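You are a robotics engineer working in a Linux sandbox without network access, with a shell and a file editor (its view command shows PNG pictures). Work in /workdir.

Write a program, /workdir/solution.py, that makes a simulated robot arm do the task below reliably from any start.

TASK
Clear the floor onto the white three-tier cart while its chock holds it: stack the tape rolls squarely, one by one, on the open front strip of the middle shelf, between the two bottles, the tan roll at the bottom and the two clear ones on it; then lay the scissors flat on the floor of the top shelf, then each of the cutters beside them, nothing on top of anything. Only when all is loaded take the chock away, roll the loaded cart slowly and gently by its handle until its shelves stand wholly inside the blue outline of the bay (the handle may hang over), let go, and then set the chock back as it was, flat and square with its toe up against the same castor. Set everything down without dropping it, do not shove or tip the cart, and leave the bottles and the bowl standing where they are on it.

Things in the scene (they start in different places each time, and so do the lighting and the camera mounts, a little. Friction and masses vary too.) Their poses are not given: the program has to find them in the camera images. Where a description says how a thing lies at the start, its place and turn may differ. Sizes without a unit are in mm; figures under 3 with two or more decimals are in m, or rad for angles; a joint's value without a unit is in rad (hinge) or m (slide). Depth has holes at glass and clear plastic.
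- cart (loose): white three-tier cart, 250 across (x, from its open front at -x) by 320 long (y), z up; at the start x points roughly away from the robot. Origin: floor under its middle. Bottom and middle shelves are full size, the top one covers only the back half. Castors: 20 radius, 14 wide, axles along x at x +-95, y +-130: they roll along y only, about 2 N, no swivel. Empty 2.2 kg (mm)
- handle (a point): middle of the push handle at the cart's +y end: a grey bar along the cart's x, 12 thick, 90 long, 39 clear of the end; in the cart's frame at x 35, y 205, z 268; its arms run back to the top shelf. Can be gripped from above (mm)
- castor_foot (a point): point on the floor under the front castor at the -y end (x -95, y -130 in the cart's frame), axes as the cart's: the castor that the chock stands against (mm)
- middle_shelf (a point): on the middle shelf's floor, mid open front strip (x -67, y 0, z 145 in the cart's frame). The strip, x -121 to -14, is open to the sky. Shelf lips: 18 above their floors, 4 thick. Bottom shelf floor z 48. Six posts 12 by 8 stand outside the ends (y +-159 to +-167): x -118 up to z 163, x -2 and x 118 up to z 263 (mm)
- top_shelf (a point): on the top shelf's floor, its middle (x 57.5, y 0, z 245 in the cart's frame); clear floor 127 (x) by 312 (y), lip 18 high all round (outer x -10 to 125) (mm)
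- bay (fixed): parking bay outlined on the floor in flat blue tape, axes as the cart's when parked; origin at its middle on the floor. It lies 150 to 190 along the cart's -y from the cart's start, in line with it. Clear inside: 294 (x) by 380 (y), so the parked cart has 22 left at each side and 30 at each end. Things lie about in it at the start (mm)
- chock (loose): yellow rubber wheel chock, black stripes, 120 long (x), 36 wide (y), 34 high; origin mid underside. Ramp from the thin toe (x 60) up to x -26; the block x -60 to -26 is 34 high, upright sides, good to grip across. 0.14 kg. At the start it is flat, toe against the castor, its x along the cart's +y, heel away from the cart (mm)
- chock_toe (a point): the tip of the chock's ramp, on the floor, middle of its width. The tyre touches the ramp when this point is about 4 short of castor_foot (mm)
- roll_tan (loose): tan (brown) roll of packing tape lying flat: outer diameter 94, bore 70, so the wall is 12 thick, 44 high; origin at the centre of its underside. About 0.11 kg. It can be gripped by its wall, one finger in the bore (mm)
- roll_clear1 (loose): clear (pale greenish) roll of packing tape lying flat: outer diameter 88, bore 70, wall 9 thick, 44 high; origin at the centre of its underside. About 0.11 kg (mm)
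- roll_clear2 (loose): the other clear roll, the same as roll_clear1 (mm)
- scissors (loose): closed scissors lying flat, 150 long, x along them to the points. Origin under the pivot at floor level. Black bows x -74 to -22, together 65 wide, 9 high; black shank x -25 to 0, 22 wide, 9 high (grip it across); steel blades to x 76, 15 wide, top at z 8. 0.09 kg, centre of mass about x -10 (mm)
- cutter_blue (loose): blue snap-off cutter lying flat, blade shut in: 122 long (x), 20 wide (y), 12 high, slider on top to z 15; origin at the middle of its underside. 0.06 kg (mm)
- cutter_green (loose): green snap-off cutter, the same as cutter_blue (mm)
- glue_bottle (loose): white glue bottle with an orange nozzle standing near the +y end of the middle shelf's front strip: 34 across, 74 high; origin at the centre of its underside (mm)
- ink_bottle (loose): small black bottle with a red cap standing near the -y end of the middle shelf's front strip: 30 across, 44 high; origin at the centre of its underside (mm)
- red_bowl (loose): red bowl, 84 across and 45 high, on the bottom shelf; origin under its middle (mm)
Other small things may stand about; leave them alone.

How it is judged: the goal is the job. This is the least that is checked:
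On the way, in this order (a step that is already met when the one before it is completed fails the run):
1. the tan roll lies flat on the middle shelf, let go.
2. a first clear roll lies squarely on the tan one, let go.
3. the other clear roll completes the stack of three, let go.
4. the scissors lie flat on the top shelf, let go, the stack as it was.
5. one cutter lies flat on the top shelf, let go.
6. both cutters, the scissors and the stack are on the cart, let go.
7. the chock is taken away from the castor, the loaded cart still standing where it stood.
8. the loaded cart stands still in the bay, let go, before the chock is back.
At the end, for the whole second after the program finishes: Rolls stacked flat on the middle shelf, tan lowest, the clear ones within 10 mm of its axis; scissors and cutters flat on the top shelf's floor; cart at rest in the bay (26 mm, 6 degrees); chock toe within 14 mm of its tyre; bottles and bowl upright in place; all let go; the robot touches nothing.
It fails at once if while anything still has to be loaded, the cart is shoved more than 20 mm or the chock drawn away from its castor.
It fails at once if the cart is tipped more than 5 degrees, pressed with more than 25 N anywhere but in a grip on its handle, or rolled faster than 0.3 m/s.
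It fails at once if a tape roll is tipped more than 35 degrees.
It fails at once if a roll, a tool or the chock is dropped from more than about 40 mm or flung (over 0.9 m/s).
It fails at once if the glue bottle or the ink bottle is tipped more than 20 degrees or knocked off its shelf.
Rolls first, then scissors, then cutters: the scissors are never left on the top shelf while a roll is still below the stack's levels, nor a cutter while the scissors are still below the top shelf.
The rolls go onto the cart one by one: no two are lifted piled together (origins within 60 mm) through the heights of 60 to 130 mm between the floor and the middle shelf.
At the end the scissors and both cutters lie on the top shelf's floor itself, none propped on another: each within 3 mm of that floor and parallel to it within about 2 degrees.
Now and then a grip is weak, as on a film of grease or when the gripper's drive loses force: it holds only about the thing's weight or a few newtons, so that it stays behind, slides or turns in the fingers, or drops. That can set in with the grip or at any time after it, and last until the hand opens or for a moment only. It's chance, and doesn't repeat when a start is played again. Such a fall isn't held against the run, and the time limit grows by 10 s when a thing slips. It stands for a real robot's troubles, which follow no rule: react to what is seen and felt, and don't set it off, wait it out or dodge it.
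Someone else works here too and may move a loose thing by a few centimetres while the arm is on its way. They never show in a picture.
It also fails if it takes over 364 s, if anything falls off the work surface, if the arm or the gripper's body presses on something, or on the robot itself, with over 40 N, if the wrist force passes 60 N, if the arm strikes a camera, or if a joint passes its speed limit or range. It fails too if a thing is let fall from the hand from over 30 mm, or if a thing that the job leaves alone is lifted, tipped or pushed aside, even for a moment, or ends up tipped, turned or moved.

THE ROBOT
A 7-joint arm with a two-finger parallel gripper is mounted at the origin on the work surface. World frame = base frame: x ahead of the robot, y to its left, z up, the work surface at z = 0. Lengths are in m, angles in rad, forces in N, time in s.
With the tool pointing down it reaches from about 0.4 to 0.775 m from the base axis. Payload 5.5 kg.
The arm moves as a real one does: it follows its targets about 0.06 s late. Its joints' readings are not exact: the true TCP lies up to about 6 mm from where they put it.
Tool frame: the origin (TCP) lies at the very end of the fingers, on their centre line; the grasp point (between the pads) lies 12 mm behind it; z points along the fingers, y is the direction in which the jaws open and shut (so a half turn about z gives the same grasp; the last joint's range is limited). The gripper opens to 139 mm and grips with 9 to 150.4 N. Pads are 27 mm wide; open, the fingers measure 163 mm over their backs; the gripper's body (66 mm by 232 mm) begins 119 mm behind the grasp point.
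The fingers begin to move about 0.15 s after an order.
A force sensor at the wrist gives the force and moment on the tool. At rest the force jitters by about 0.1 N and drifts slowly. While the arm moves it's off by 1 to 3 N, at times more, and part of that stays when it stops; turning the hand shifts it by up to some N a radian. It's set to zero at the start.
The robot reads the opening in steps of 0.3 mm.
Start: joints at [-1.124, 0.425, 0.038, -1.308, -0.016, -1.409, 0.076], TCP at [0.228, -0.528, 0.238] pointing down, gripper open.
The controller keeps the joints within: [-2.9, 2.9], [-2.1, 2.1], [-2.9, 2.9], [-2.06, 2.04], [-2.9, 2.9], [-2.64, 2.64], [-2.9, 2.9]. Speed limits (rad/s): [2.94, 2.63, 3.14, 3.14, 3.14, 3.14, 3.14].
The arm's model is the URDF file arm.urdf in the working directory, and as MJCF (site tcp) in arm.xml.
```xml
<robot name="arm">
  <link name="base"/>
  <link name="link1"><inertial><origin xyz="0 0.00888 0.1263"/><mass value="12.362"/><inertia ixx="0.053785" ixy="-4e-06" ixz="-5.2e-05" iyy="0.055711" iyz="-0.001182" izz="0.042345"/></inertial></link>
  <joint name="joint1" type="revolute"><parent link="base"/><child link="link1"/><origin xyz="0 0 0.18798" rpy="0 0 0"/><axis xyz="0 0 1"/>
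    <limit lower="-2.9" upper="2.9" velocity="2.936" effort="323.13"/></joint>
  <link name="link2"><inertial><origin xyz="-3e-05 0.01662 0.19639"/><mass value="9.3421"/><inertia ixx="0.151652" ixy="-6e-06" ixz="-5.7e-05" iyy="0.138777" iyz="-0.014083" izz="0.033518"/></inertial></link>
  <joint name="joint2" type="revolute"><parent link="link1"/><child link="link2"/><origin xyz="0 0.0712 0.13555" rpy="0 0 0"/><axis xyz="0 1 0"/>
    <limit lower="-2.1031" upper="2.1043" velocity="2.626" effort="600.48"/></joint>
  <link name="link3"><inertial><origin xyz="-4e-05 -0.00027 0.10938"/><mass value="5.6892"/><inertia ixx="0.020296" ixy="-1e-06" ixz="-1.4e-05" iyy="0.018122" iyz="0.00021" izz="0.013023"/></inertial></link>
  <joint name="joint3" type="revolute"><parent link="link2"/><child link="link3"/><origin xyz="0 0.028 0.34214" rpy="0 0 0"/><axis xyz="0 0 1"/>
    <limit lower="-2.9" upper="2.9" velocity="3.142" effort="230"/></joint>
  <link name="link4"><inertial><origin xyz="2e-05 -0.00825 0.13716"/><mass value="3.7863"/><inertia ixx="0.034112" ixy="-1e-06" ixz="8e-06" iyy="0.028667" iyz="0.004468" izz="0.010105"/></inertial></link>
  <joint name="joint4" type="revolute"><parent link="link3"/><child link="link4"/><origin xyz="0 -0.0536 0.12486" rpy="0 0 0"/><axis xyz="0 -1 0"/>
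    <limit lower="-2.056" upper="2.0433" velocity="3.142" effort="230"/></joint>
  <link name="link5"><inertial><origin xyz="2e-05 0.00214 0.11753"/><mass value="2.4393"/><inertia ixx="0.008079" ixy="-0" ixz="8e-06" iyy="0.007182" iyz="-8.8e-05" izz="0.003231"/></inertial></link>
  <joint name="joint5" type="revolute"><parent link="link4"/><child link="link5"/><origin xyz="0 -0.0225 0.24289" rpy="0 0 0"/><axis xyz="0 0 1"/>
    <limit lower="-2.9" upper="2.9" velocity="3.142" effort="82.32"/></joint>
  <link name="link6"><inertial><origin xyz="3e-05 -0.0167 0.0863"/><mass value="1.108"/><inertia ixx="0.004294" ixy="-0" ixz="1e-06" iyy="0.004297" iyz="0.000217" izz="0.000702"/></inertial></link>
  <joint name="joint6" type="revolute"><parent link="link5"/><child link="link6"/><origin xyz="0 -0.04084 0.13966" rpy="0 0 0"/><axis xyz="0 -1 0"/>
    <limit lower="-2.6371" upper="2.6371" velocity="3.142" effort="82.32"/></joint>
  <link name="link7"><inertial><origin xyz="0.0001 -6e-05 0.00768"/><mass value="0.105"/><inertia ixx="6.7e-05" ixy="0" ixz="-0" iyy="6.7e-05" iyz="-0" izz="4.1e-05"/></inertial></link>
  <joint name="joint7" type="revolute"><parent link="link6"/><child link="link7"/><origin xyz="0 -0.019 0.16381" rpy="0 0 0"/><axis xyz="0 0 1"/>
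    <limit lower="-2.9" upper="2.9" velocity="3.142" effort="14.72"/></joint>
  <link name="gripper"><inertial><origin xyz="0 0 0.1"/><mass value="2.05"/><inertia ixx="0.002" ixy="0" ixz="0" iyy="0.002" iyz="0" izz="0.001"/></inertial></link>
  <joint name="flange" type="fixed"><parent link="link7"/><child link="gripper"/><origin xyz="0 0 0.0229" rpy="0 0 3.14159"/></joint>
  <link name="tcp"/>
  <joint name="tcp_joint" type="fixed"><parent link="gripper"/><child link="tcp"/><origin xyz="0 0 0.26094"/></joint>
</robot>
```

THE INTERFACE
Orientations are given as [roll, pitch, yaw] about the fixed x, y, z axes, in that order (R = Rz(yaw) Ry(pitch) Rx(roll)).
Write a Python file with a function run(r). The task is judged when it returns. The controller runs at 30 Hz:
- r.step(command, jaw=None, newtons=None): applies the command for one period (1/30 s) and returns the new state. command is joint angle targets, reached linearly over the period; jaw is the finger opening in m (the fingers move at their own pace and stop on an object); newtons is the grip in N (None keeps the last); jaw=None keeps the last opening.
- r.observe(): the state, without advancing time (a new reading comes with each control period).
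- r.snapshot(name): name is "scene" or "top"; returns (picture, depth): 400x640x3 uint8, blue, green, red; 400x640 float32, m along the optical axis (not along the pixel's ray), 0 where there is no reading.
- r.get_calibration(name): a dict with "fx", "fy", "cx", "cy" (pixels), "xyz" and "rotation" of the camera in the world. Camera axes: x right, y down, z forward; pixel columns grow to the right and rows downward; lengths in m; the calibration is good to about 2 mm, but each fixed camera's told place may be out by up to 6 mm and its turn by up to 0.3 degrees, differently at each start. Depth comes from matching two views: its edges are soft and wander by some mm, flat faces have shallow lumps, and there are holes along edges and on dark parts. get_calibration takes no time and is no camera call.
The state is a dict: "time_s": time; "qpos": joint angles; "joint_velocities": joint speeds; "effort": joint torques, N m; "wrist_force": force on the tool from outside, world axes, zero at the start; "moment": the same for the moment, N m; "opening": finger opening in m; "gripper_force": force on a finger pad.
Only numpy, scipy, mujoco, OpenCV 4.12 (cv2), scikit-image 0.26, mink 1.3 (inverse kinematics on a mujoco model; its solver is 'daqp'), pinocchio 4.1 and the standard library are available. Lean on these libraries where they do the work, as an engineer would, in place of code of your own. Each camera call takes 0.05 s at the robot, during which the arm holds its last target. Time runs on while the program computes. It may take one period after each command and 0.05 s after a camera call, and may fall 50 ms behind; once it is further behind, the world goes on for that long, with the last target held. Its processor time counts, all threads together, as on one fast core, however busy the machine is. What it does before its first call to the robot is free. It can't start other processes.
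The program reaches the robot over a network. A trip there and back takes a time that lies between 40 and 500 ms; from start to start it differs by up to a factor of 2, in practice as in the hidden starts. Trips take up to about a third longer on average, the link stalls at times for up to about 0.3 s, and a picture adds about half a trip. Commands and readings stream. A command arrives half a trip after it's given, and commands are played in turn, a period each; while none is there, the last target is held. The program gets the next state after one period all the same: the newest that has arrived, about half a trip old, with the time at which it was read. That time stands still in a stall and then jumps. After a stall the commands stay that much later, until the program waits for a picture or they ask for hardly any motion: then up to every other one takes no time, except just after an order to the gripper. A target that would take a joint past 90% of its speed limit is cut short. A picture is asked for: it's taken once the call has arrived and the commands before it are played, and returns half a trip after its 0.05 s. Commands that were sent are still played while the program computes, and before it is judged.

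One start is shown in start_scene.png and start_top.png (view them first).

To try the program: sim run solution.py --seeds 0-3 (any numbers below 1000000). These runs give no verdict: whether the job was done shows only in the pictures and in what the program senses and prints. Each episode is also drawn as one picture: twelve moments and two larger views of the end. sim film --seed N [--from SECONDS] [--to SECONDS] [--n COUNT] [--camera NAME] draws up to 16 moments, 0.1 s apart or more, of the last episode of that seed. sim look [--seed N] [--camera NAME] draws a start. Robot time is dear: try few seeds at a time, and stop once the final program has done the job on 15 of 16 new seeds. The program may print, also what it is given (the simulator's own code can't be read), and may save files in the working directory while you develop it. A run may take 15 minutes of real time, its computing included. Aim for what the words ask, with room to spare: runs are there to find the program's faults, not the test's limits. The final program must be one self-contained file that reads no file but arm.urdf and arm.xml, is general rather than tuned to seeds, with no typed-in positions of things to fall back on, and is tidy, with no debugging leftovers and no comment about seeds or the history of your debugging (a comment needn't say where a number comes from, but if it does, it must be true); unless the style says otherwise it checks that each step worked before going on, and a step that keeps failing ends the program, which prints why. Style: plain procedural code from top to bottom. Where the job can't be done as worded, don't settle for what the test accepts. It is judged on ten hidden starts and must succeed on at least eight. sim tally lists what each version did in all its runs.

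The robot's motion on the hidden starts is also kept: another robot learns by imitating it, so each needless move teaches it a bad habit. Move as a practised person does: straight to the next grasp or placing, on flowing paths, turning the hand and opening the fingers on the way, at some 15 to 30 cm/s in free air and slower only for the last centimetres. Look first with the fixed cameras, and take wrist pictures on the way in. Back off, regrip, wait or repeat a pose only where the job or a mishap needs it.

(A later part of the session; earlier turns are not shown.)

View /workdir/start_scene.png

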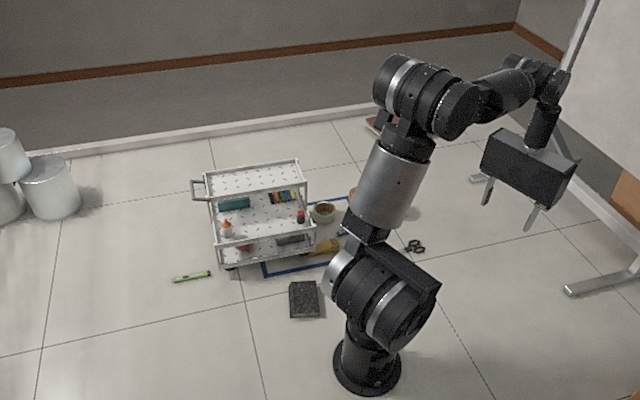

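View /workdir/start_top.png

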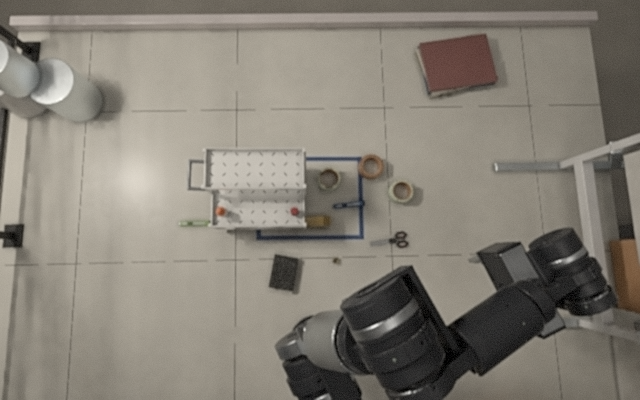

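```bash
cd /workdir && grep -n "route(\|close_on(" solution.py; wc -l solution.py; sed -n 1,560p solution.py
```

```bash
cd /workdir && sed -n 560,1200p solution.py
```

```text
605:def close_on(job, width, gently=False):
644:def route(job, start, goal, cruise=OVER_CART, margin=0.075, lane=0.125):
788:    move(job, route(job, job.pose, stop, cruise), opening=grip_for(job, thing)[1])
795:    move(job, route(job, job.pose, clear), opening=0.04)
820:    way = route(job, job.pose, above) if abs(grasp[3] - job.pose[3]) > 0.3 else [above]
827:    if close_on(job, width):
885:    way = route(job, job.pose, goal, cruise=max(base + 0.055, 0.24),
907:    return set_down(job, [start, *route(job, start, carried_to(job, tool, pose, TOP_SHELF), margin=margin)], play=0.008)
1037:    move(job, route(job, handle_grasp(job.cart) + 0.05 * UP, OVER_CART + 0.015, 0.09), opening=GRIPS["handle"][1])
1047:            if close_on(job, GRIPS["handle"][0], gently=True):      # a quick finger would jolt the cart
1119 solution.py
"""Load the cart from the floor, roll it into its bay and chock it again.

Lengths are in m, angles in rad. A thing's pose is (x, y, yaw). The hand's pose is
(x, y, z, yaw, lean, elbow): lean tips the fingers about the jaws' axis, elbow is joint 3.
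All poses are in the world as the top camera sees it; the arm is calibrated to that world
from the outline of the gripper's body in the same pictures.
"""
from copy import copy
from itertools import product
from types import SimpleNamespace

import cv2
import mink
import mujoco
import numpy as np
from scipy import ndimage
from scipy.interpolate import make_interp_spline
from scipy.spatial.distance import cdist
from scipy.spatial.transform import Rotation

PERIOD = 1 / 30
SPEED, RAMP = 0.28, 0.4     # m/s in free air; seconds taken to get up to speed
ELBOW = 0.5                 # swung to the right, the arm leaves the cart in the camera's view
WRIST_RANGE = 2.78          # joint 7 is kept within this
SHOULDER = np.array([0, 0, 0.3235])
HAND_LENGTH, STRETCH = 0.448, 0.838     # wrist to TCP; furthest the wrist goes from the shoulder
WORKSPACE = np.array([0.55, 0.0]), 0.6  # middle and half width of the floor that is searched
FIRM, LIGHT = 30, 9         # grips in N: to carry, and to let a thing yield as it is set down
NO_DEPTH = 1.0              # height given to large holes in the depth, so that they count as hidden
TRIES = 4
UP = np.eye(6)[2]

MIDDLE_SHELF, TOP_SHELF, OVER_CART = 0.145, 0.245, 0.300
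ROLL_HEIGHT, BORE = 0.044, 0.035
STACK_X = -0.067
CHOCKED = -0.095, -0.195    # the chock's origin in the cart's frame when it touches the tyre
CHOCK_ASIDE = 0.085         # how far short of that it waits while the cart rolls in
# Width between the pads, opening on the way in, and height of the fingertips over the base.
GRIPS = {
    "tan roll": (0.012, 0.064, 0.019),
    "clear roll": (0.009, 0.058, 0.019),
    "scissors": (0.022, 0.048, 0.0018),
    "blue cutter": (0.020, 0.046, 0.0025),
    "green cutter": (0.020, 0.046, 0.0025),
    "chock": (0.036, 0.080, 0.010),
    "handle": (0.012, 0.036, 0.254),
}
SHELF_FLOORS = {MIDDLE_SHELF: (-0.121, -0.014, -0.156, 0.156), TOP_SHELF: (-0.006, 0.121, -0.156, 0.156)}
# The cart in its frame as boxes (x, y and z spans): lower shelves, top shelf, handle bar and arms.
CART_BOXES = np.array([[(-0.125, 0.125), (-0.165, 0.165), (0.044, 0.163)],
                       [(-0.010, 0.125), (-0.167, 0.167), (0.044, 0.263)],
                       [(-0.010, 0.080), (0.199, 0.211), (0.258, 0.274)],
                       [(-0.010, 0.002), (0.160, 0.211), (0.252, 0.274)],
                       [(0.068, 0.080), (0.160, 0.211), (0.252, 0.274)]])


# ---------------------------------------------------------------- plane geometry

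def heading(angle):
    return np.array([np.cos(angle), np.sin(angle)])


def wrap(angle, period=2 * np.pi):
    return (angle + period / 2) % period - period / 2


def to_world(pose, x, y):
    return pose[:2] + x * heading(pose[2]) + y * heading(pose[2] + np.pi / 2)


def to_local(pose, points):
    axes = np.column_stack([heading(pose[2]), heading(pose[2] + np.pi / 2)])
    return (np.asarray(points)[..., :2] - pose[:2]) @ axes


# Shapes seen from above, as signed distances (negative inside) in the thing's own frame.

def box(x, y, x0, x1, y0, y1):
    return np.maximum(np.maximum(x0 - x, x - x1), np.maximum(y0 - y, y - y1))


def ring(inner, outer):
    return lambda x, y: abs(np.hypot(x, y) - (inner + outer) / 2) - (outer - inner) / 2


def top_shelf_shape(x, y):
    return box(x, y, -0.010, 0.125, -0.160, 0.160)


def top_lip_shape(x, y):
    return abs(top_shelf_shape(x, y) + 0.002) - 0.002


def middle_lip_shape(x, y):
    return np.where(x < -0.02, abs(box(x, y, -0.123, 0.123, -0.158, 0.158)) - 0.002, 1)


def handle_shape(x, y):
    return np.maximum(abs(box(x, y, -0.005, 0.075, 0, 0.205)) - 0.005, 0.172 - y)


def bay_shape(x, y):
    return abs(box(x, y, -0.147, 0.147, -0.190, 0.190) - 0.008) - 0.008


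def chock_shape(x, y):
    return box(x, y, -0.060, 0.060, -0.018, 0.018)


def heel_shape(x, y):
    return np.where(x < 0, chock_shape(x, y), 1)


def cutter_shape(x, y):
    return box(x, y, -0.062, 0.062, -0.010, 0.010)


def scissors_shape(x, y):
    bows = abs(np.hypot((x + 0.048) * 0.63, abs(y) - 0.0165) - 0.012) - 0.0036
    return np.minimum(bows, box(x, y, -0.025, 0, -0.010, 0.010))


# What each thing looks like: layers of (feature, height above its base, shape, width of the
# surround it must stand out from).
LOOKS = {
    "bay": [("blue", 0, bay_shape, 0.008)],
    "cart outline": [("tall", 0.255, top_shelf_shape, 0.020)],
    "cart": [("dark", 0.270, handle_shape, 0.006), ("bright", 0.263, top_lip_shape, 0.005),
             ("bright", 0.163, middle_lip_shape, 0.005)],
    "any roll": [("raised", 0.030, ring(BORE, 0.046), 0.014)],
    "tan roll": [("red", ROLL_HEIGHT / 2, ring(0.028, 0.050), 0.008)],
    "clear roll": [("bright", ROLL_HEIGHT, ring(0.036, 0.044), 0.006)],
    "scissors": [("black", 0.007, scissors_shape, 0.007)],
    "blue cutter": [("blue off tape", 0.008, cutter_shape, 0.010)],
    "green cutter": [("green", 0.008, cutter_shape, 0.010)],
    "whole chock": [("yellow", 0.017, chock_shape, 0.010)],
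    "chock": [("warm", 0.030, heel_shape, 0.010)],
}


# ---------------------------------------------------------------- seeing

def project(cam, points):
    p = (points - cam.place) @ cam.turn
    return p[..., :2] / p[..., 2:] * cam.focal + cam.centre


def level_camera(calibration, depth):
    """The top camera, with its tilt and its depth scale corrected by the floor it sees."""
    cam = SimpleNamespace(
        place=np.array(calibration["xyz"]),
        turn=Rotation.from_euler("xyz", calibration["rotation"]).as_matrix(),
        focal=np.array([calibration["fx"], calibration["fy"]]),
        centre=np.array([calibration["cx"], calibration["cy"]]))
    pixels = np.dstack(np.meshgrid(np.arange(depth.shape[1]), np.arange(depth.shape[0])))
    rays = np.dstack([(pixels - cam.centre) / cam.focal, np.ones(depth.shape)])
    points = (rays * depth[..., None])[::2, ::2].reshape(-1, 3) @ cam.turn.T
    points[:, 2] += cam.place[2]
    points = points[(abs(points) < (0.7, 0.8, 0.035)).all(axis=1)]
    for _ in range(4):
        terms = np.column_stack([points[:, :2], np.ones(len(points))])
        plane = np.linalg.lstsq(terms, points[:, 2], rcond=None)[0]
        misfit = points[:, 2] - terms @ plane
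        points = points[abs(misfit) < 2.5 * misfit.std()]
    cam.turn = Rotation.from_rotvec([-plane[1], plane[0], 0]).as_matrix() @ cam.turn
    cam.drop = (rays @ cam.turn[2] / (1 - plane[2] / cam.place[2])).astype(np.float32)
    return cam


def make_view(cam, picture, depth):
    """Height and colour features of a picture, each scaled to about 1 on the things it finds."""
    height = np.where(depth > 0, np.float32(cam.place[2]) + depth * cam.drop, np.float32(-1))
    height = np.where(depth > 0, height, cv2.dilate(height, np.ones((5, 5))))
    height[height == -1] = NO_DEPTH
    logs = np.log(picture.astype(np.float32) + 8)
    blue, green, red = cv2.split(logs - np.median(logs[::8, ::8], axis=(0, 1)))
    light = (blue + green + red) / 3
    warm, greenish = red - blue, green - (red + blue) / 2
    shade = cv2.morphologyEx(cv2.GaussianBlur(light, (3, 3), 0.5), cv2.MORPH_BLACKHAT, np.ones((13, 13)))
    features = {
        "blue": np.clip(-warm / 0.4, 0, 1.5),
        "blue off tape": np.clip(-warm / 0.22, 0, 1.3),
        "red": np.clip(warm / 0.25, 0, 1),
        "warm": np.maximum(warm / 0.5, 0),
        "greenish": greenish,
        "green": np.clip((greenish - 0.3 * np.maximum(warm - 0.1, 0)) / 0.11, 0, 1.3),
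        "yellow": np.clip(np.minimum(warm / 0.45, greenish / 0.04), 0, 1.5),
        "black": np.clip((shade + 1.5 * np.minimum(warm, 0)) / 0.6, 0, 1.3),
        "dark": np.clip(shade / 0.3, 0, 1.5),
        "bright": np.tanh((light - cv2.GaussianBlur(light, (0, 0), 2)) / 0.12) + 0.3,
    }
    return SimpleNamespace(cam=cam, height=height, light=light, features=features)


def grid(centre, cells, step):
    ticks = np.arange(-cells, cells + 1) * step
    return np.dstack(np.meshgrid(centre[0] + ticks, centre[1] + ticks, indexing="ij"))


def rectify(view, image, z, centre, cells, step):
    """The image resampled on grid(centre, cells, step) in the level plane at height z."""
    corners = np.array([[-1, -1], [-1, 1], [1, 1], [1, -1]])
    pixels = project(view.cam, np.column_stack([centre[:2] + corners * cells * step, [z] * 4]))
    warp = cv2.getPerspectiveTransform(np.float32(pixels), np.float32(corners[:, ::-1] + 1) * cells)
    return cv2.warpPerspective(image, warp, (2 * cells + 1, 2 * cells + 1))


def floor_heights(job):
    """The height image with the cart's outline, which depth smears, redrawn from its known shape."""
    cart = np.zeros(job.view.height.shape, np.uint8)
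    for spans in CART_BOXES:
        corners = np.array([[*to_world(job.cart, x, y), z] for x, y, z in product(*spans)])
        cv2.fillConvexPoly(cart, cv2.convexHull(np.int32(project(job.view.cam, corners).round())), 1)
    height = job.view.height.copy()
    smear = (height > 0.055) & ((height < 0.3) | (height == NO_DEPTH))
    height[smear & (cv2.dilate(cart, np.ones((13, 13))) > 0)] = 0.015
    height[cart > 0] = MIDDLE_SHELF
    return height


def evidence(job, feature, base, z, centre, cells, step):
    """A rectified feature: positive speaks for the thing, negative against, 0 where hidden."""
    height = floor_heights(job) if job.bay is not None and base + z < 0.1 else job.view.height
    height = rectify(job.view, height, base + z, centre, cells, step)
    shown = ndimage.maximum_filter(height, 2 * int(0.004 / step) + 1) < base + z + 0.06
    if feature == "tall":
        values = np.clip((height - 0.18) / 0.05, 0, 1)
    elif feature == "raised":
        values = np.clip((height - base - 0.008) / 0.022, 0, 1.4)
    else:
        values = rectify(job.view, job.view.features[feature], base + z, centre, cells, step)
    if feature != "bright":
        values = values * (height > base - 0.03)
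    if feature == "blue off tape" and base == 0:
        shown &= bay_shape(*np.moveaxis(to_local(job.bay, grid(centre, cells, step)), 2, 0)) > 0.005
    return np.float32((values - 0.3) * shown)


def match(job, name, base, centre, reach, yaws, step):
    """The best pose of a thing within reach of centre, and how well it stands out there."""
    cells = int(np.ceil(reach / step))
    scores = np.zeros((len(yaws), 2 * cells + 1, 2 * cells + 1), np.float32)
    for feature, z, shape, surround in LOOKS[name]:
        probe = grid((0, 0), 55, 0.004)
        extent = np.linalg.norm(probe[shape(probe[..., 0], probe[..., 1]) < surround], axis=1).max()
        half = int(extent / step) + 3
        distance = shape(*np.moveaxis(grid((0, 0), half, step), 2, 0))
        inside = np.clip(0.5 - distance / step, 0, 1)
        around = np.clip(0.5 - (distance - surround) / step, 0, 1) - inside
        # A lighter surround makes a half hidden bar count as reaching on under its cover.
        weight = 0.35 if shape in (cutter_shape, chock_shape) else 1
        stencil = np.float32(inside / inside.sum() - weight * around / around.sum())
        seen = evidence(job, feature, base, z, centre, cells + half, step)
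        for score, yaw in zip(scores, yaws):
            turn = cv2.getRotationMatrix2D((half, half), np.degrees(yaw), 1)
            score += cv2.matchTemplate(seen, cv2.warpAffine(stencil, turn, stencil.shape), cv2.TM_CCORR)
    k, i, j = np.unravel_index(scores.argmax(), scores.shape)
    return np.array([centre[0] + (i - cells) * step, centre[1] + (j - cells) * step, yaws[k]]), scores.max()


def without_roll(job, pose, base):
    """A copy of the job in whose picture the roll at pose counts as hidden."""
    pixel = project(job.view.cam, np.array([*pose[:2], base + 0.03])).astype(int)
    other = copy(job)
    other.view = copy(job.view)
    other.view.height = cv2.circle(job.view.height.copy(), pixel, 14, 1, -1)
    return other


def match_roll(job, name, base, centre, reach):
    """Rings come from the depth; the rim's height and tint say which roll it is, and where."""
    pose, score = match(job, "any roll", base, centre, reach, [0], 0.003)
    if score < 0.25:
        return pose, 0
    rim = np.array([[*pose[:2] + 0.041 * heading(angle), base + 0.035] for angle in np.arange(0, 6.28, 0.1)])
    height, tint = (ndimage.map_coordinates(image, project(job.view.cam, rim).T[::-1], order=1)
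                    for image in (job.view.height, job.view.features["greenish"]))
    on_rim = abs(height - base - 0.031) < 0.022
    if base:
        is_roll = on_rim.mean() > 0.45 and (abs(height - base - 0.1) < 0.04).mean() < 0.25
    else:
        is_roll = on_rim.mean() > max(0.25, 0.7 * (height < 0.06).mean()) and np.hypot(*pose[:2]) < STRETCH
    if not is_roll or (np.median(tint[on_rim]) > 0.008) != (name == "clear roll"):
        return match_roll(without_roll(job, pose, base), name, base, centre, reach)
    return match(job, name, base, pose, 0.008, [0], 0.001)


def match_chock(job, name, base, centre, reach):
    """The heel gives the place. With the toe under the cart, only a plain turn counts as one."""
    square = job.cart[2] + np.pi / 2
    pose, _ = match(job, "whole chock", base, centre, reach, square + np.linspace(-1.5, 1.5, 21), 0.004)
    if to_local(job.cart, pose)[1] < -0.25:
        pose, _ = match(job, "whole chock", base, pose, 0.006, pose[2] + np.linspace(-0.12, 0.12, 9), 0.002)
        return match(job, name, base, pose, 0.02, [pose[2]], 0.001)
    turned, score = match(job, name, base, pose, 0.04, pose[2] + np.linspace(-0.45, 0.45, 13), 0.002)
    straight, straight_score = match(job, name, base, pose, 0.04, [square], 0.002)
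    pose = turned if score > 1.12 * straight_score else straight
    return match(job, name, base, pose, 0.004, [pose[2]], 0.001)


def match_tool(job, name, base, centre, reach):
    yaws = np.arange(0, 2 * np.pi if name == "scissors" else np.pi, np.pi / 12)
    pose, _ = match(job, name, base, centre, reach, yaws, 0.004)
    return match(job, name, base, pose, 0.012, pose[2] + np.linspace(-0.18, 0.18, 13), 0.001)


def find(job, name, base, centre, reach):
    """A loose thing lying flat at height base within reach of centre, or None."""
    matcher = match_roll if "roll" in name else match_chock if name == "chock" else match_tool
    pose, score = matcher(job, name, base, centre, reach)
    feature, z, shape, _ = LOOKS[name][0]
    face = shape(*np.moveaxis(to_local(pose, grid(pose, 40, 0.002)), 2, 0)) < 0
    support = evidence(job, feature, base, z, pose, 40, 0.002)[face].mean()
    if score < (0.38 if name == "scissors" else 0.12) or support < 0.04:
        return None
    return SimpleNamespace(name=name, pose=pose, base=base, score=score)


def find_on_floor(job, name):
    thing = find(job, name, 0, *WORKSPACE)
    if not thing:
        raise RuntimeError(f"no {name} to be seen lying flat")
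    return thing


def find_cart(job, centre, reach, yaws):
    pose, score = match(job, "cart outline", 0, centre, reach, yaws, 0.005)
    if score < 0.3:
        raise RuntimeError("the cart is not to be seen")
    pose, _ = match(job, "cart", 0, pose, 0.014, pose[2] + np.linspace(-0.045, 0.045, 7), 0.002)
    return match(job, "cart", 0, pose, 0.003, pose[2] + np.linspace(-0.008, 0.008, 5), 0.001)[0]


def find_bay(job):
    guess = to_world(job.cart, 0, -0.17)
    pose, _ = match(job, "bay", 0, guess, 0.04, job.cart[2] + np.linspace(-0.02, 0.02, 5), 0.003)
    pose, score = match(job, "bay", 0, pose, 0.003, pose[2] + np.linspace(-0.009, 0.009, 7), 0.0015)
    if score < 0.07:
        raise RuntimeError("the bay is not to be seen")
    return pose


def clutter_around(job, thing):
    """Points near a thing where something small stands up from the level it lies on."""
    height = rectify(job.view, job.view.height, thing.base + 0.03, thing.pose, 40, 0.004) - thing.base
    height = cv2.blur(height, (3, 3))
    return grid(thing.pose, 40, 0.004)[(height > 0.02) & (ndimage.maximum_filter(height, 9) < 0.085)]


# ---------------------------------------------------------------- the arm and its calibration

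def frame(job, q, name="tcp", kind="site"):
    job.probe.update(q)
    matrix = job.probe.get_transform_frame_to_world(name, kind).as_matrix()
    return matrix[:3, 3], matrix[:3, :3]


def sensitivity(config, point):
    """How a point of the hand moves with the calibration: a shift and seven joint offsets."""
    jacobian = np.zeros((3, 7))
    mujoco.mj_jac(config.model, config.data, jacobian, None, point, config.model.body("gripper").id)
    return np.hstack([np.eye(3), jacobian])


def hand_error(job):
    """Where the TCP is, less where the joints put it: x and y as seen, z as felt."""
    tcp = job.arm.data.site("tcp").xpos
    return np.append((sensitivity(job.arm, tcp) @ job.calibration)[:2], -job.floor)


def hand_place(job):
    return frame(job, job.state["qpos"])[0] + hand_error(job)


def calibrate_hand(job):
    """Measure the outline of the gripper's body in the last picture and refit the calibration."""
    view, half = job.view, np.array([0.0315, 0.114, 0.062])
    tcp, turn = frame(job, job.state["qpos"])
    middle = tcp - 0.205 * turn[:, 2]
    eye = (view.cam.place - middle) @ turn / half
    shifts = np.linspace(-6, 6, 61)
    for axis, side1, side2 in product(range(3), (-1, 1), (-1, 1)):
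        if (eye[(axis + 1) % 3] * side1 > 1) == (eye[(axis + 2) % 3] * side2 > 1):
            continue
        for along in np.linspace(-0.8, 0.8, int(half[axis] / 0.005)):
            point = middle + turn @ (np.roll([along, side1, side2], axis) * half)
            pixel = project(view.cam, point)
            slope = (project(view.cam, point + 1e-4 * np.eye(3)) - pixel).T / 1e-4
            normal = (slope @ turn[:, axis])[::-1] * (1, -1)
            normal *= np.sign(normal @ (pixel - project(view.cam, middle))) / np.linalg.norm(normal)
            line = (pixel + shifts[:, None] * normal).T[::-1]
            light = np.exp(ndimage.map_coordinates(view.light, line, order=1, mode="nearest"))
            rise = ndimage.gaussian_filter1d(light, 3, order=1)
            covered = ndimage.map_coordinates(view.height, line, order=0, cval=1).max() > middle[2] + 0.1
            if rise.max() > 0.012 and not covered:
                row = normal @ slope @ sensitivity(job.probe, point)
                job.edges.append(np.append(row, shifts[rise.argmax()]))
    if not job.edges:
        return
    before = hand_error(job)
    rows, seen = np.array(job.edges)[:, :-1], np.array(job.edges)[:, -1]
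    prior = np.diag(np.array([0.004] * 3 + [0.002] * 7) ** -2)
    for scale in np.geomspace(4, 0.5, 10):
        weights = 1 / (1 + ((seen - rows @ job.calibration) / scale) ** 2)
        job.calibration = np.linalg.solve(rows.T * weights @ rows + prior, rows.T * weights @ seen)
    job.pose[:3] += hand_error(job) - before


def look(job):
    job.view = make_view(job.view.cam, *job.robot.snapshot("top"))
    job.state = job.robot.observe()
    calibrate_hand(job)


def solve(job, config, pose, rounds):
    turn = mink.SO3.from_rpy_radians(np.pi, -pose[4], pose[3])
    job.tasks[0].set_target(mink.SE3.from_rotation_and_translation(turn, pose[:3] - hand_error(job)))
    job.tasks[1].set_target(np.eye(7)[2] * pose[5])
    for _ in range(rounds):
        velocity = mink.solve_ik(config, job.tasks, 1, "daqp", 1e-5)
        config.integrate_inplace(velocity, 0.3 / max(0.3, abs(velocity).max()))
        if abs(velocity).max() < 0.002:
            break
    return config.q


def joints_for(job, pose):
    job.probe.update(job.arm.q)
    return solve(job, job.probe, pose, 14)


def hand_pose(xy, z, yaw, lean=0.0):
    """A full pose. Low and near the base the elbow swings back, or joint 4 would run out of range."""
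    elbow = np.interp(np.hypot(xy[0], xy[1]) + np.clip(z - 0.1, 0, 0.12), (0.38, 0.50), (-0.7, ELBOW))
    return np.array([xy[0], xy[1], z, yaw, lean, elbow])


def level(xy):
    """A level displacement of the hand's pose."""
    return np.append(xy, np.zeros(4))


def backed_off(pose, distance):
    """The pose, withdrawn along the fingers."""
    return pose + distance * (level(-np.sin(pose[4]) * heading(pose[3])) + np.cos(pose[4]) * UP)


def extension(pose):
    return np.linalg.norm(backed_off(pose, HAND_LENGTH)[:3] - SHOULDER)


def in_reach(pose):
    return 0.4 <= extension(pose) <= STRETCH


def carried_to(job, thing, pose, base):
    """The hand's pose that brings the thing just gripped to pose at the height base."""
    return hand_pose(to_world(pose, *to_local(thing.pose, job.pose)), job.pose[2] + base - thing.base,
                     job.pose[3] + pose[2] - thing.pose[2], job.pose[4])


def drum(axis, radius, start, end, offset=(0, 0, 0)):
    return np.array([np.roll([along, *radius * heading(angle)], axis) + offset
                     for along in (start, end) for angle in np.arange(12) * np.pi / 6])


# Rough hulls of the parts of the arm that get in the top camera's way, in their links' frames.
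HULLS = [("gripper", np.array(list(product((-0.033, 0.033), (-0.116, 0.116), (-0.005, 0.118))))),
         ("link6", drum(2, 0.034, 0.04, 0.19, (0, -0.019, 0))), ("link6", drum(1, 0.047, -0.035, 0.118)),
         ("link5", drum(2, 0.049, -0.17, 0.06)), ("link5", drum(2, 0.025, 0, 0.12)),
         ("link4", drum(1, 0.09, -0.03, 0.15))]


def share_in_view(job, pose, clouds):
    """The least share of any of the clouds of points that the camera sees with the hand at pose."""
    q = joints_for(job, pose)
    hidden = np.zeros(job.view.height.shape, np.uint8)
    for link, hull in HULLS:
        place, turn = frame(job, q, link, "body")
        cv2.fillConvexPoly(hidden, cv2.convexHull(np.int32(project(job.view.cam, hull @ turn.T + place))), 1)
    hidden = cv2.dilate(hidden, np.ones((7, 7)))
    return min(1 - ndimage.map_coordinates(hidden, project(job.view.cam, points).T[::-1], order=0).mean()
               for points in clouds)


# ---------------------------------------------------------------- moving and feeling

def send(job, pose):
    job.pose = np.array(pose)
    state = job.robot.step(solve(job, job.arm, job.pose, 2), job.jaw, job.grip)
    if state["time_s"] > job.state["time_s"]:
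        job.forces.append(state["wrist_force"][2])
    job.state = state
    if job.held and job.grip == FIRM and state["gripper_force"] < 0.45 * FIRM:
        job.slackened = True


def hold(job, seconds):
    for _ in range(round(seconds / PERIOD)):
        send(job, job.pose)


def trajectory(waypoints, speed, landing):
    """Poses, one a period, along the waypoints with rounded corners, from rest to rest.

    With landing, the last centimetres are slow."""
    scale = np.array([1, 1, 1, 0.15, 0.3, 0.2])
    corners = [waypoints[0] * scale]
    for point in waypoints[1:]:
        if np.linalg.norm(point * scale - corners[-1]) > 0.0005:
            corners.append(point * scale)
    if len(corners) == 1:
        return []
    path, u = [corners[0]], np.linspace(0, 1, 60)[:, None]
    for before, corner, after in zip(corners, corners[1:], corners[2:]):
        legs = [(end - corner) * min(0.49, 0.06 / np.linalg.norm(end - corner)) for end in (before, after)]
        path.extend(corner + (1 - u) ** 2 * legs[0] + u ** 2 * legs[1])
    path = np.array(path + [corners[-1]])
    lengths = np.append(0, np.linalg.norm(np.diff(path, axis=0), axis=1).cumsum())
    curve = make_interp_spline(lengths, path, k=1)
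    s, ds = np.linspace(0, lengths[-1], int(lengths[-1] / 0.002) + 8, retstep=True)
    bend = np.linalg.norm(np.gradient(np.gradient(curve(s), ds, axis=0), ds, axis=0), axis=1)
    acceleration = speed / RAMP
    limit = np.minimum(speed, np.sqrt(1.5 * acceleration / (bend + 1e-6)))
    if landing:
        limit = np.minimum(limit, 0.015 + 3 * (s[-1] - s))
    limit[[0, -1]] = 0
    pace = np.sqrt((limit ** 2 + 2 * acceleration * abs(s - s[:, None])).min(axis=1))
    times = np.append(0, (2 * ds / (pace[1:] + pace[:-1])).cumsum())
    progress = np.interp(np.arange(0, times[-1] + 2 * PERIOD, PERIOD), times, s)
    return curve(ndimage.uniform_filter1d(progress, 3, mode="nearest")) / scale


def lost_grip(job):
    return job.held is not None and (job.state["opening"] < job.held - 0.005 or job.state["gripper_force"] < 0.3)


def pull_up(job, stride):
    """Brake from a stride a period, going no lower: the fingers must not land on a fallen thing."""
    lowest = hand_place(job)[2]
    stride[2] = max(stride[2], 0)
    for share in np.linspace(0.85, 0, 6):
        send(job, job.pose + share * stride + UP * np.clip(lowest - job.pose[2], 0, 0.004))
    hold(job, 0.1)


def upward_force(job, readings=1):
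    """By how much the last readings of the wrist's upward force all exceed its recent level."""
    return min(job.forces[-readings:]) - np.median(job.forces[-45:])


def move(job, waypoints, speed=SPEED, landing=False, opening=None, play=0.0):
    """Follow the waypoints, setting the fingers to opening once they are under way.

    Returns "done", or what ended the move early: "lost" (the held thing), "touched" (while
    landing) or "wary" (play above the end, after the grip slackened)."""
    start, end = job.pose, waypoints[-1]
    poses = trajectory([start, *waypoints], speed, landing)
    for count, pose in enumerate(poses):
        close = landing and np.linalg.norm(pose[:3] - end[:3]) < 0.04
```

```text
        close = landing and np.linalg.norm(pose[:3] - end[:3]) < 0.04
        if opening and np.linalg.norm(pose[:3] - start[:3]) > 0.045:
            job.jaw = opening
        if close and job.held:
            job.grip = LIGHT
            if job.slackened and pose[2] < end[2] + play:
                return "wary"
        stride = pose - job.pose
        send(job, pose)
        if lost_grip(job):
            pull_up(job, stride)
            if not lost_grip(job):
                return move(job, [*poses[count + 4::4], end], speed, landing, opening, play)
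            job.held = None
            return "lost"
        if close and upward_force(job, 2) > 5:
            send(job, [*pose[:2], hand_place(job)[2] + 0.0005, *pose[3:]])
            return "touched"
    job.jaw = opening or job.jaw
    return "done"


def creep_down(job, lowest):
    """Sink slowly, to the height lowest at most. Returns whether something came to bear the hand.

    The target stays close to the last reading, which bounds the force however late that is."""
    for _ in range(round(10 / PERIOD)):
        pose, z = job.pose.copy(), hand_place(job)[2]
        if upward_force(job) > 3:
            send(job, [*pose[:2], z, *pose[3:]])
            return True
        if pose[2] <= lowest or lost_grip(job):
            break
        pose[2] = min(pose[2], max(pose[2] - 0.008 * PERIOD, z - 0.0008))
        send(job, pose)
    return False


def feel_floor(job):
    """Touch the floor with the fingertips, and measure the hand's height from there."""
    if not creep_down(job, -0.012):
        raise RuntimeError("the fingertips do not find the floor")
    job.floor, job.floor_felt = job.pose[2], True


def close_on(job, width, gently=False):
    """Shut the fingers. Returns whether they stopped on something of that width."""
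    job.grip, job.slackened = FIRM, False
    if gently:
        job.grip = LIGHT
        for jaw in np.linspace(0.028, 0.009, 14):
            job.jaw = jaw
            send(job, job.pose)
        hold(job, 0.1)
    job.jaw = 0.0
    hold(job, 0.3)
    for _ in range(round(2 / PERIOD)):
        before = job.state
        send(job, job.pose)
        opening = job.state["opening"]
        still = job.state["time_s"] > before["time_s"] and abs(opening - before["opening"]) < 0.0004
        if opening < 0.003 or still and job.state["gripper_force"] > 1:
            break
    if -0.004 < opening - width < 0.008:
        job.held = min(opening, width)
    return job.held is not None


def let_go(job, room=0.014):
    job.jaw, job.held = max(job.state["opening"], job.held or 0) + room, None
    for _ in range(round(2 / PERIOD)):
        send(job, job.pose)
        if job.state["opening"] > job.jaw - 0.7 * room:
            return
    raise RuntimeError("the fingers do not open")


def drawn_in(pose):
    """The pose, moved towards the robot if the arm cannot stretch that far."""
    while extension(pose) > STRETCH and pose[0] > 0:
        pose = pose + level((-0.002, 0))
    return pose


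def route(job, start, goal, cruise=OVER_CART, margin=0.075, lane=0.125):
    """Waypoints from start to goal that cross the cart at the height cruise.

    The hand is at that height from margin off the cart's ends, which it passes at a cart x
    of no more than lane, in front of the handle. It turns only with its body clear of the cart."""
    ends = to_local(job.cart, [start, goal])
    sides = [np.sign(y) * (abs(y) > 0.167) for y in ends[:, 1]]
    if sides[0] == sides[1] != 0 and abs(goal[3] - start[3]) < 0.3 and max(goal[2], start[2]) < TOP_SHELF:
        return [start + UP * max(0, 0.07 - start[2]), goal]
    halves = []
    for pose, (x, y), other, side in zip((start, goal), ends, ends[::-1], sides):
        points = [(x, y, max(pose[2], cruise))]
        if side and pose[2] < TOP_SHELF:
            gate = side * (0.167 + margin)
            near = abs(y) < 0.3 or side > 0
            points = [(x, side * max(abs(y) + 0.015 * near, 0.25), max(pose[2], 0.16 if near else 0.1))]
            if sides[0] != sides[1]:
                gate_x = x + (other[0] - x) * np.clip((gate - y) / (other[1] - y), 0, 1)
                points.append((min(gate_x, lane, -0.075 if side > 0 else lane), gate, cruise))
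        halves.append([hand_pose(to_world(job.cart, x, y), z, *pose[3:5]) for x, y, z in points])
    way = np.array(halves[0] + halves[1][::-1])
    gone = np.append(0, np.linalg.norm(np.diff(way[:, :3], axis=0), axis=1).cumsum() + 1e-9)
    way[:, 3:5] = start[3:5] + (goal - start)[3:5] * (gone / gone[-1])[:, None]
    return [*map(drawn_in, way), goal]


# ---------------------------------------------------------------- picking up

def tucked(job, thing):
    """Whether it is a roll that lies partly under the cart's end, or too close to it to be lifted."""
    x, y = to_local(job.cart, thing.pose)
    return "roll" in thing.name and not thing.base and abs(x) < 0.17 and -0.214 < y < 0


def grip_for(job, thing):
    width, opening, height = GRIPS[thing.name]
    if tucked(job, thing):
        return 2 * (BORE + width), 2 * (BORE + width) + 0.02, height
    return width, opening, height


def clearance(job, thing, grasp, clutter):
    """The least room that the open fingers and the gripper's body have on the way in to a grasp."""
    def prism(half_x, half_y, heights):
        own = np.stack(np.meshgrid((-half_x, half_x), np.linspace(-half_y, half_y, 15), heights), -1)
        turn = Rotation.from_euler("yz", (-grasp[4], grasp[3])).as_matrix()
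        return own.reshape(-1, 3) @ turn.T + grasp[:3]
    half_span = grip_for(job, thing)[1] / 2 + 0.012
    tips = prism(0.0135, half_span, [0])
    points = np.vstack([prism(0.0135, half_span, np.arange(0, 0.131, 0.015)),
                        prism(0.033, 0.116, np.arange(0.131, 0.3, 0.015))])
    points[:, :2] = to_local(job.cart, points)
    room = cdist(tips[:, :2], clutter).min(initial=1)
    for spans in CART_BOXES[CART_BOXES[:, 2, 1] > thing.base + 0.02]:
        room = min(room, np.linalg.norm(points - np.clip(points, *spans.T), axis=1).min())
    if thing.base in SHELF_FLOORS:
        room = min(room, -box(*to_local(job.cart, tips).T, *SHELF_FLOORS[thing.base]).max())
    return room


def stacking_yaw(job, roll, grasp):
    """The hand's yaw for stacking: the outer finger keeps off the front lip and the top shelf."""
    x, y = to_local(job.cart, grasp) - to_local(job.cart, roll.pose)
    walls = np.radians(np.arange(75, 111 if roll.name == "tan roll" else 181, 5))
    yaws = grasp[3] + wrap(np.append(walls, -walls) - np.arctan2(y, x))
    return min(yaws, key=lambda yaw: abs(yaw - grasp[3]) + 1.1 * abs(yaw - job.cart[2] - np.pi / 2))


def wall_grasps(job, roll):
    """Grasps on a roll's wall, each with the turning it takes from here to the stack and beyond."""
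    width, _, height = GRIPS[roll.name]
    across, options = job.cart[2] + np.pi / 2, []
    for yaw, side in product(across + np.radians(np.arange(-195, 16, 15)), (-1, 1)):
        wall = roll.pose[:2] + side * (BORE + width / 2) * heading(yaw + np.pi / 2)
        grasp = hand_pose(wall, roll.base + height, yaw)
        end = stacking_yaw(job, roll, grasp)
        turning = abs(yaw - job.pose[3]) + 1.05 * abs(end - yaw) + abs(end - across)
        if -2 < end < 2.2:
            options.append((turning + 0.2 * abs(np.sin(yaw - across)), grasp))
    return options


def crosswise_grasps(job, thing):
    """Grasps across a thing, each with a cost for being off its middle or leaning away from the cart."""
    across, z = job.cart[2] + np.pi / 2, thing.base + grip_for(job, thing)[2]
    pose = thing.pose
    spots = {"scissors": [-0.008], "chock": [-0.043]}.get(thing.name, np.linspace(-0.04, 0.04, 17))
    yaw = across + wrap(pose[2] - across, np.pi)
    if "roll" in thing.name:
        pose, spots = np.append(pose[:2], across), [-0.006]
        yaw = job.pose[3] + wrap(across - job.pose[3], np.pi)
    if joints_for(job, hand_pose(pose, z, yaw))[6] < -WRIST_RANGE:
        yaw -= np.pi
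    towards_cart = np.sign(heading(yaw) @ (job.cart - pose)[:2])
    return [(50 * abs(x) + 6 * lean,
             hand_pose(to_world(pose, x, 0), z + 0.0135 * np.sin(lean), yaw, lean * towards_cart))
            for x, lean in product(spots, (0, 0.15, 0.25, 0.35, 0.5))]


def plan_grasp(job, thing):
    """The hand's pose for gripping a thing: the cheapest one, counting want of room as a cost."""
    clutter = clutter_around(job, thing)
    x, y = to_local(thing.pose, clutter).T
    is_roll = "roll" in thing.name
    clutter = clutter[np.hypot(x, y) > 0.062 if is_roll else box(x, y, -0.075, 0.075, -0.032, 0.032) > 0]
    options = wall_grasps(job, thing) if is_roll and not tucked(job, thing) else crosswise_grasps(job, thing)
    best, least = None, np.inf
    for cost, grasp in sorted(options, key=lambda option: option[0]):
        if cost < least and in_reach(grasp):
            room = clearance(job, thing, grasp, clutter)
            cost += 400 * max(0, 0.016 - room)
            if room > 0.002 and cost < least:
                best, least = grasp, cost
    if best is None:
        raise RuntimeError(f"the hand cannot get at the {thing.name}")
    return best


def face_points(thing):
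    """Points that the camera has to see to find the thing."""
    _, z, shape, _ = LOOKS[thing.name][0]
    own = grid((0, 0), 13, 0.006).reshape(-1, 2)
    own = own[shape(*own.T) < (0.012 if thing.name == "chock" else 0.004)]
    return np.array([[*to_world(thing.pose, x, y), thing.base + z] for x, y in own])


def enough_in_view(thing):
    return 0.97 if thing.name == "chock" else 0.8


def go_and_look(job, thing, watched=None):
    """Bring the hand as near over a thing as leaves the watched things, or it, in view, and look."""
    grasp = plan_grasp(job, thing)
    watched = watched or [thing]
    clouds = [face_points(other) for other in watched]
    outward = np.sign(to_local(job.cart, grasp)[1]) * heading(job.cart[2] + np.pi / 2)
    for aside in np.arange(0, 0.19, 0.015):
        z = OVER_CART + 0.01 if thing.base else 0.08 + 0.6 * aside
        stop = drawn_in(hand_pose(backed_off(grasp, z - grasp[2])[:2] + aside * outward, z, *grasp[3:5]))
        if share_in_view(job, stop, clouds) > enough_in_view(watched[0]):
            break
    while joints_for(job, stop)[6] < -WRIST_RANGE:
        stop[3] -= 0.05
    cruise = np.clip(job.pose[2] + 0.055, OVER_CART, OVER_CART + 0.015)
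    move(job, route(job, job.pose, stop, cruise), opening=grip_for(job, thing)[1])
    look(job)


def stand_back(job):
    """After a mishap: take the arm out of the camera's view of the floor and the cart, and look."""
    clear = hand_pose(to_world(job.bay, -0.15, -0.45), 0.22, min(job.pose[3], 1.5))
    move(job, route(job, job.pose, clear), opening=0.04)
    look(job)


def find_again(job, thing):
    """The thing as it lies now. If it has been moved out of view, the hand moves for a clear look."""
    for _ in range(TRIES):
        seen = find(job, thing.name, thing.base, thing.pose, 0.065)
        if seen and np.linalg.norm(seen.pose[:2] - thing.pose[:2]) < 0.012:
            return seen if seen.score > 0.7 * thing.score else thing
        if seen and share_in_view(job, job.pose, [face_points(seen)]) > enough_in_view(seen) - 0.05:
            return seen
        print(f"Looking again for the {thing.name}.")
        if not seen:
            stand_back(job)
        thing = seen or find_on_floor(job, thing.name)
        go_and_look(job, thing)
    raise RuntimeError(f"the {thing.name} cannot be pinned down")


def pick_up(job, thing):
    """Go down from the looking pose and grip. Returns whether the thing is in the hand."""
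    grasp = plan_grasp(job, thing)
    above = backed_off(grasp, min(0.085, job.pose[2] - grasp[2]))
    width, job.jaw, _ = grip_for(job, thing)
    way = route(job, job.pose, above) if abs(grasp[3] - job.pose[3]) > 0.3 else [above]
    unsure = grasp[2] < 0.006 and not job.floor_felt
    if move(job, [*way, grasp + UP * 0.001 * unsure], landing=True) == "touched" and job.pose[2] > 0.006:
        return False
    if unsure:
        feel_floor(job)
        send(job, grasp)
    if close_on(job, width):
        return True
    let_go(job, 0.02)
    return False


def set_down(job, way, play=0.0):
    """Carry the held thing along way and let go of it. Returns whether it stayed in the hand.

    The arm is very stiff, so it stops a hair above the surface instead of pressing on it.
    On the cart, play is how far the thing can have slid down the pads: if the grip slackened
    on the way, that much of the descent is felt for."""
    goal = way[-1] + 0.001 * UP
    outcome = move(job, [*way[:-1], goal], landing=True, play=play)
    if outcome == "lost":
        return False
    if outcome != "done" and play:
        hold(job, 0.2)
        move(job, [np.array([*goal[:2], job.pose[2], *goal[3:]])], speed=0.04)
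        creep_down(job, goal[2])
    elif outcome != "done":     # on the floor the light grip lets a sagging thing right itself
        move(job, [goal], speed=0.04)
    let_go(job)
    return True


# ---------------------------------------------------------------- loading

def find_load(job):
    """The six things on the floor, in the order of loading."""
    clear = find_on_floor(job, "clear roll")
    rolls = [clear, find_on_floor(without_roll(job, clear.pose, 0), "clear roll")]
    cutters = [find_on_floor(job, "blue cutter"), find_on_floor(job, "green cutter")]
    for pair in (rolls, cutters):
        pair.sort(key=lambda thing: to_local(job.cart, thing.pose)[1])
    return [find_on_floor(job, "tan roll"), *rolls, find_on_floor(job, "scissors"), *cutters]


def tool_place(job, index):
    """Where a tool goes on the top shelf, in the cart's frame: the cutters flank the blades."""
    if index == 3:
        return 0.0575, -0.058 * job.blades
    return 0.0575 + (0.027 if index == 4 else -0.027), 0.062 * job.blades


def stack_roll(job, tier, roll):
    """Carry the gripped roll along the front strip to its tier. Returns whether it stayed held."""
    inward = level(heading(job.cart[2]))
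    base = MIDDLE_SHELF + tier * ROLL_HEIGHT
    place = job.stack if tier else to_world(job.cart, STACK_X, 0)
    pose = np.append(place, roll.pose[2] + stacking_yaw(job, roll, job.pose) - job.pose[3])
    job.placed[tier] = SimpleNamespace(name=roll.name, pose=pose, base=base)
    goal = carried_to(job, roll, pose, base)
    overhang = (to_local(job.cart, [roll.pose, pose]) - to_local(job.cart, [job.pose, goal])).max(axis=0)
    under_shelf = to_local(job.cart, roll.pose)[0] - STACK_X
    if roll.base and under_shelf > 0.008:
        if move(job, [job.pose + 0.004 * UP - under_shelf * inward], speed=0.05) == "lost":
            return False
    way = route(job, job.pose, goal, cruise=max(base + 0.055, 0.24),
                margin=0.1 + max(overhang[1], 0), lane=STACK_X - 0.02 - overhang[0])
    way[-2] = way[-2] - 0.004 * inward
    if tier == 0:       # the strip is a close fit, and here the camera sees the hand well
        if move(job, [*way[:-1], goal + 0.04 * UP - 0.004 * inward]) == "lost":
            return False
        look(job)
        way = [goal + 0.025 * UP, goal]
    return set_down(job, way, play=0.018)


def lay_tool(job, index, tool):
    """Carry the gripped tool to its place on the top shelf. Returns whether it stayed held."""
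    yaw = tool.pose[2] + job.cart[2] + np.pi / 2 - job.pose[3]
    if tool.name == "scissors":
        job.blades = np.sign(np.sin(yaw - job.cart[2]))
    pose = np.append(to_world(job.cart, *tool_place(job, index)), yaw)
    job.placed[index] = SimpleNamespace(name=tool.name, pose=pose, base=TOP_SHELF)
    start, (x, y) = job.pose, to_local(job.cart, tool.pose)
    if not tool.base and abs(x) < 0.16 and abs(y) < 0.25:       # its end is under the cart, or nearly
        start = start + 0.01 * UP + level((np.sign(y) * 0.25 - y) * heading(job.cart[2] + np.pi / 2))
    margin = 0.11 + abs(to_local(tool.pose, job.pose)[0])
    return set_down(job, [start, *route(job, start, carried_to(job, tool, pose, TOP_SHELF), margin=margin)], play=0.008)


def draw_out(job, roll):
    """Slide the gripped roll out from under the cart's end, and let go to grip it by its wall."""
    pull = (-0.230 - to_local(job.cart, roll.pose)[1]) * heading(job.cart[2] + np.pi / 2)
    job.grip = LIGHT
    hold(job, 0.15)
    if move(job, [job.pose + level(pull)], speed=0.08) == "done":
        roll.pose[:2] += pull
    let_go(job, 0.018)


def count_stacked(job, things, expected):
    """How many rolls the last picture shows squarely stacked, going by the uppermost."""
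    for tier in reversed(range(min(expected, 3))):
        roll = find(job, things[tier].name, MIDDLE_SHELF + tier * ROLL_HEIGHT, to_world(job.cart, STACK_X, 0), 0.04)
        if roll and tier:
            return tier + int(np.linalg.norm(roll.pose[:2] - job.stack) < 0.007)
        if roll:
            job.stack = roll.pose[:2]
            return int(abs(to_local(job.cart, roll.pose)[0] - STACK_X) < 0.010)
    return 0


def count_loaded(job, things, expected):
    """How many of the first expected things the last picture shows in their places, in order."""
    rolls = count_stacked(job, things, expected)
    if rolls < 3:
        return rolls
    for index in range(3, expected):
        place = np.append(to_world(job.cart, *tool_place(job, index)), job.cart[2] + np.pi / 2)
        tool = find(job, things[index].name, TOP_SHELF, place, 0.02)
        if (not tool or (abs(to_local(place, tool.pose)) > (0.022, 0.010)).any()
                or abs(wrap(tool.pose[2] - place[2], np.pi)) > 0.17):
            return index
    return expected


def find_stray(job, index, thing):
    """A thing that did not get to its place: on the cart, where it was, or anywhere on the floor."""
    own_level = MIDDLE_SHELF + index * ROLL_HEIGHT if index < 3 else TOP_SHELF
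    return (find(job, thing.name, own_level, job.cart, 0.15) or find(job, thing.name, MIDDLE_SHELF, job.cart, 0.15)
            or find(job, thing.name, 0, thing.pose, 0.065) or find_on_floor(job, thing.name))


def go_to_next(job, things, chock, loaded):
    """Go to the next thing to load, or else to the chock, and look with the load in view."""
    load = [job.placed[index] for index in range(loaded)]
    if loaded < len(things):
        go_and_look(job, things[loaded], [things[loaded], *load])
    else:
        go_and_look(job, chock, load)


def load_cart(job, things, chock):
    """Load the things in order. Ends with the hand over the chock and the load checked."""
    loaded, failures = 0, [0] * len(things)
    go_to_next(job, things, chock, loaded)
    while loaded < len(things):
        expected = loaded + 1
        thing = things[loaded] = find_again(job, things[loaded])
        if tucked(job, thing) and pick_up(job, thing):
            draw_out(job, thing)
            go_and_look(job, thing)
            thing = things[loaded] = find_again(job, thing)
        carry = stack_roll if "roll" in thing.name else lay_tool
        delivered = not tucked(job, thing) and pick_up(job, thing) and carry(job, loaded, thing)
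        if delivered:
            go_to_next(job, things, chock, expected)
            if count_loaded(job, things, expected) == expected:
                loaded = expected
                continue
        if delivered or thing.base or np.linalg.norm(job.pose[:2] - thing.pose[:2]) > 0.12:
            stand_back(job)
            loaded = count_loaded(job, things, expected)
            if loaded < expected:
                things[loaded] = find_stray(job, loaded, things[loaded])
        if loaded < expected:
            print(f"Not loaded: the {things[loaded].name}.")
            failures[loaded] += 1
            if failures[loaded] == TRIES:
                raise RuntimeError(f"the {things[loaded].name} could not be loaded in {TRIES} tries")
        go_to_next(job, things, chock, loaded)


# ---------------------------------------------------------------- chock and cart

def chock_at(cart, gap=0.0):
    """The chock lying square, gap short of the castor of a cart at that pose."""
    pose = np.append(to_world(cart, CHOCKED[0], CHOCKED[1] - gap), cart[2] + np.pi / 2)
    return SimpleNamespace(name="chock", pose=pose, base=0, score=0)


def track_cart(job):
    """Find the cart again. While it is in line with the bay, the long tape gives its yaw best."""
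    job.cart = find_cart(job, job.cart, 0.2, job.cart[2] + np.linspace(-0.08, 0.08, 5))
    if abs(job.cart[2] - job.bay[2]) < 0.035:
        job.cart = match(job, "cart", 0, job.cart, 0.005, [job.bay[2]], 0.001)[0]


def remove_chock(job, chock):
    """Draw the chock straight back to beyond the bay, and return it. The hand ends over the handle."""
    aside = chock_at(job.bay, CHOCK_ASIDE)
    back = level(-heading(aside.pose[2]))
    for _ in range(TRIES):
        if pick_up(job, chock):
            goal = carried_to(job, chock, aside.pose, 0)
            if set_down(job, [job.pose + 0.05 * back + 0.012 * UP, goal + 0.018 * UP, goal]):
                go_to_handle(job)
                chock = find(job, "chock", 0, aside.pose, 0.065) or find_on_floor(job, "chock")
                if to_local(job.bay, chock.pose)[1] < CHOCKED[1] - CHOCK_ASIDE / 2:
                    return chock
        print("The chock is not out of the way.")
        stand_back(job)
        chock = find_on_floor(job, "chock")
        go_and_look(job, chock)
    raise RuntimeError(f"the chock could not be taken away in {TRIES} tries")


def handle_grasp(cart):
    """The hand's pose on the handle, leaning no more than the arm's reach demands."""
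    for lean in np.arange(0, 0.5, 0.02):
        grasp = hand_pose(to_world(cart, 0.032, 0.205), GRIPS["handle"][2], cart[2], lean)
        if in_reach(grasp + 0.07 * UP):
            return grasp
    raise RuntimeError("the handle is out of reach")


def go_to_handle(job):
    move(job, route(job, handle_grasp(job.cart) + 0.05 * UP, OVER_CART + 0.015, 0.09), opening=GRIPS["handle"][1])
    look(job)
    track_cart(job)


def park_cart(job, chock):
    """Roll the cart into the bay by its handle. Ends with the hand near the chock."""
    for _ in range(TRIES):
        grasp = handle_grasp(job.cart)
        if move(job, [grasp + 0.045 * UP, grasp], landing=True) == "done":
            if close_on(job, GRIPS["handle"][0], gently=True):      # a quick finger would jolt the cart
                run_in = -to_local(job.bay, job.cart)[1] * heading((job.cart[2] + job.bay[2] + np.pi) / 2)
                if move(job, [grasp + level(run_in)], speed=0.07) == "done":
                    job.cart[:2] += run_in
            let_go(job, 0.022)
        go_and_look(job, chock)
        track_cart(job)
        corners = [to_world(job.cart, x, y) for x, y in product((-0.125, 0.125), (-0.16, 0.16))]
        if (abs(to_local(job.bay, corners)) < (0.140, 0.178)).all():
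            return
        print("The cart is not well inside the bay.")
        go_to_handle(job)
    raise RuntimeError(f"the cart could not be parked in {TRIES} tries")


def replace_chock(job, chock):
    """Slide the chock in under the shelf, landing it as its ramp meets the tyre."""
    chock = find_again(job, chock)
    for _ in range(TRIES):
        home = chock_at(job.cart)
        back = level(-heading(home.pose[2]))
        if pick_up(job, chock):
            goal = carried_to(job, chock, home.pose, 0)
            way = [job.pose + 0.006 * UP, goal + 0.04 * back + 0.006 * UP, goal + 0.012 * back + 0.0015 * UP, goal]
            if set_down(job, way):
                chock = home
        go_and_look(job, chock)
        chock = find_again(job, chock)
        track_cart(job)
        home = chock_at(job.cart)
        ahead, aside = to_local(home.pose, chock.pose)
        if -0.007 < ahead < 0.011 and abs(aside) < 0.008 and abs(chock.pose[2] - home.pose[2]) < 0.12:
            return
        print("The chock is not square against the castor.")
    raise RuntimeError(f"the chock could not be set back in {TRIES} tries")


# ---------------------------------------------------------------- the job

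def run(r):
    cv2.setNumThreads(1)
    model = mujoco.MjModel.from_xml_path("arm.xml")
    job = SimpleNamespace(
        robot=r, arm=mink.Configuration(model), probe=mink.Configuration(model),
        tasks=[mink.FrameTask("tcp", "site", 1, 0.5), mink.PostureTask(model, 0.1 * np.eye(7)[2])],
        calibration=np.zeros(10), edges=[],     # the hand's calibration and the edges it is fitted to
        floor=0.0, floor_felt=False,            # the joints' reading of z with the fingertips on the floor
        forces=[0.0],                           # all readings of the upward force at the wrist
        jaw=None, grip=FIRM,                    # the standing order to the gripper
        held=None, slackened=False,             # the held thing's width; whether the grip on it has dipped
        placed={}, stack=None,                  # where each thing was put; the tan roll's axis as seen
        cart=None, bay=None,
        blades=1)                               # which way along the cart's y the scissors point
    job.state = r.observe()
    job.arm.update(job.state["qpos"])
    tcp, turn = frame(job, job.state["qpos"])
    job.pose = np.array([*tcp, np.arctan2(turn[1, 0], turn[0, 0]), 0, job.state["qpos"][2]])

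    picture, depth = r.snapshot("top")
    job.view = make_view(level_camera(r.get_calibration("top"), depth), picture, depth)
    calibrate_hand(job)
    try:
        job.cart = find_cart(job, WORKSPACE[0], 0.4, np.linspace(-0.4, 0.4, 17))
        job.bay = find_bay(job)
        job.cart[2] = job.bay[2]
        chock = find(job, "chock", 0, chock_at(job.cart).pose, 0.04) or find_on_floor(job, "chock")
        load_cart(job, find_load(job), chock)
        chock = remove_chock(job, chock)
        park_cart(job, chock)
        replace_chock(job, chock)
        print("The cart is loaded, parked and chocked.")
    except RuntimeError as reason:
        print(f"Stopped: {reason}.")
```

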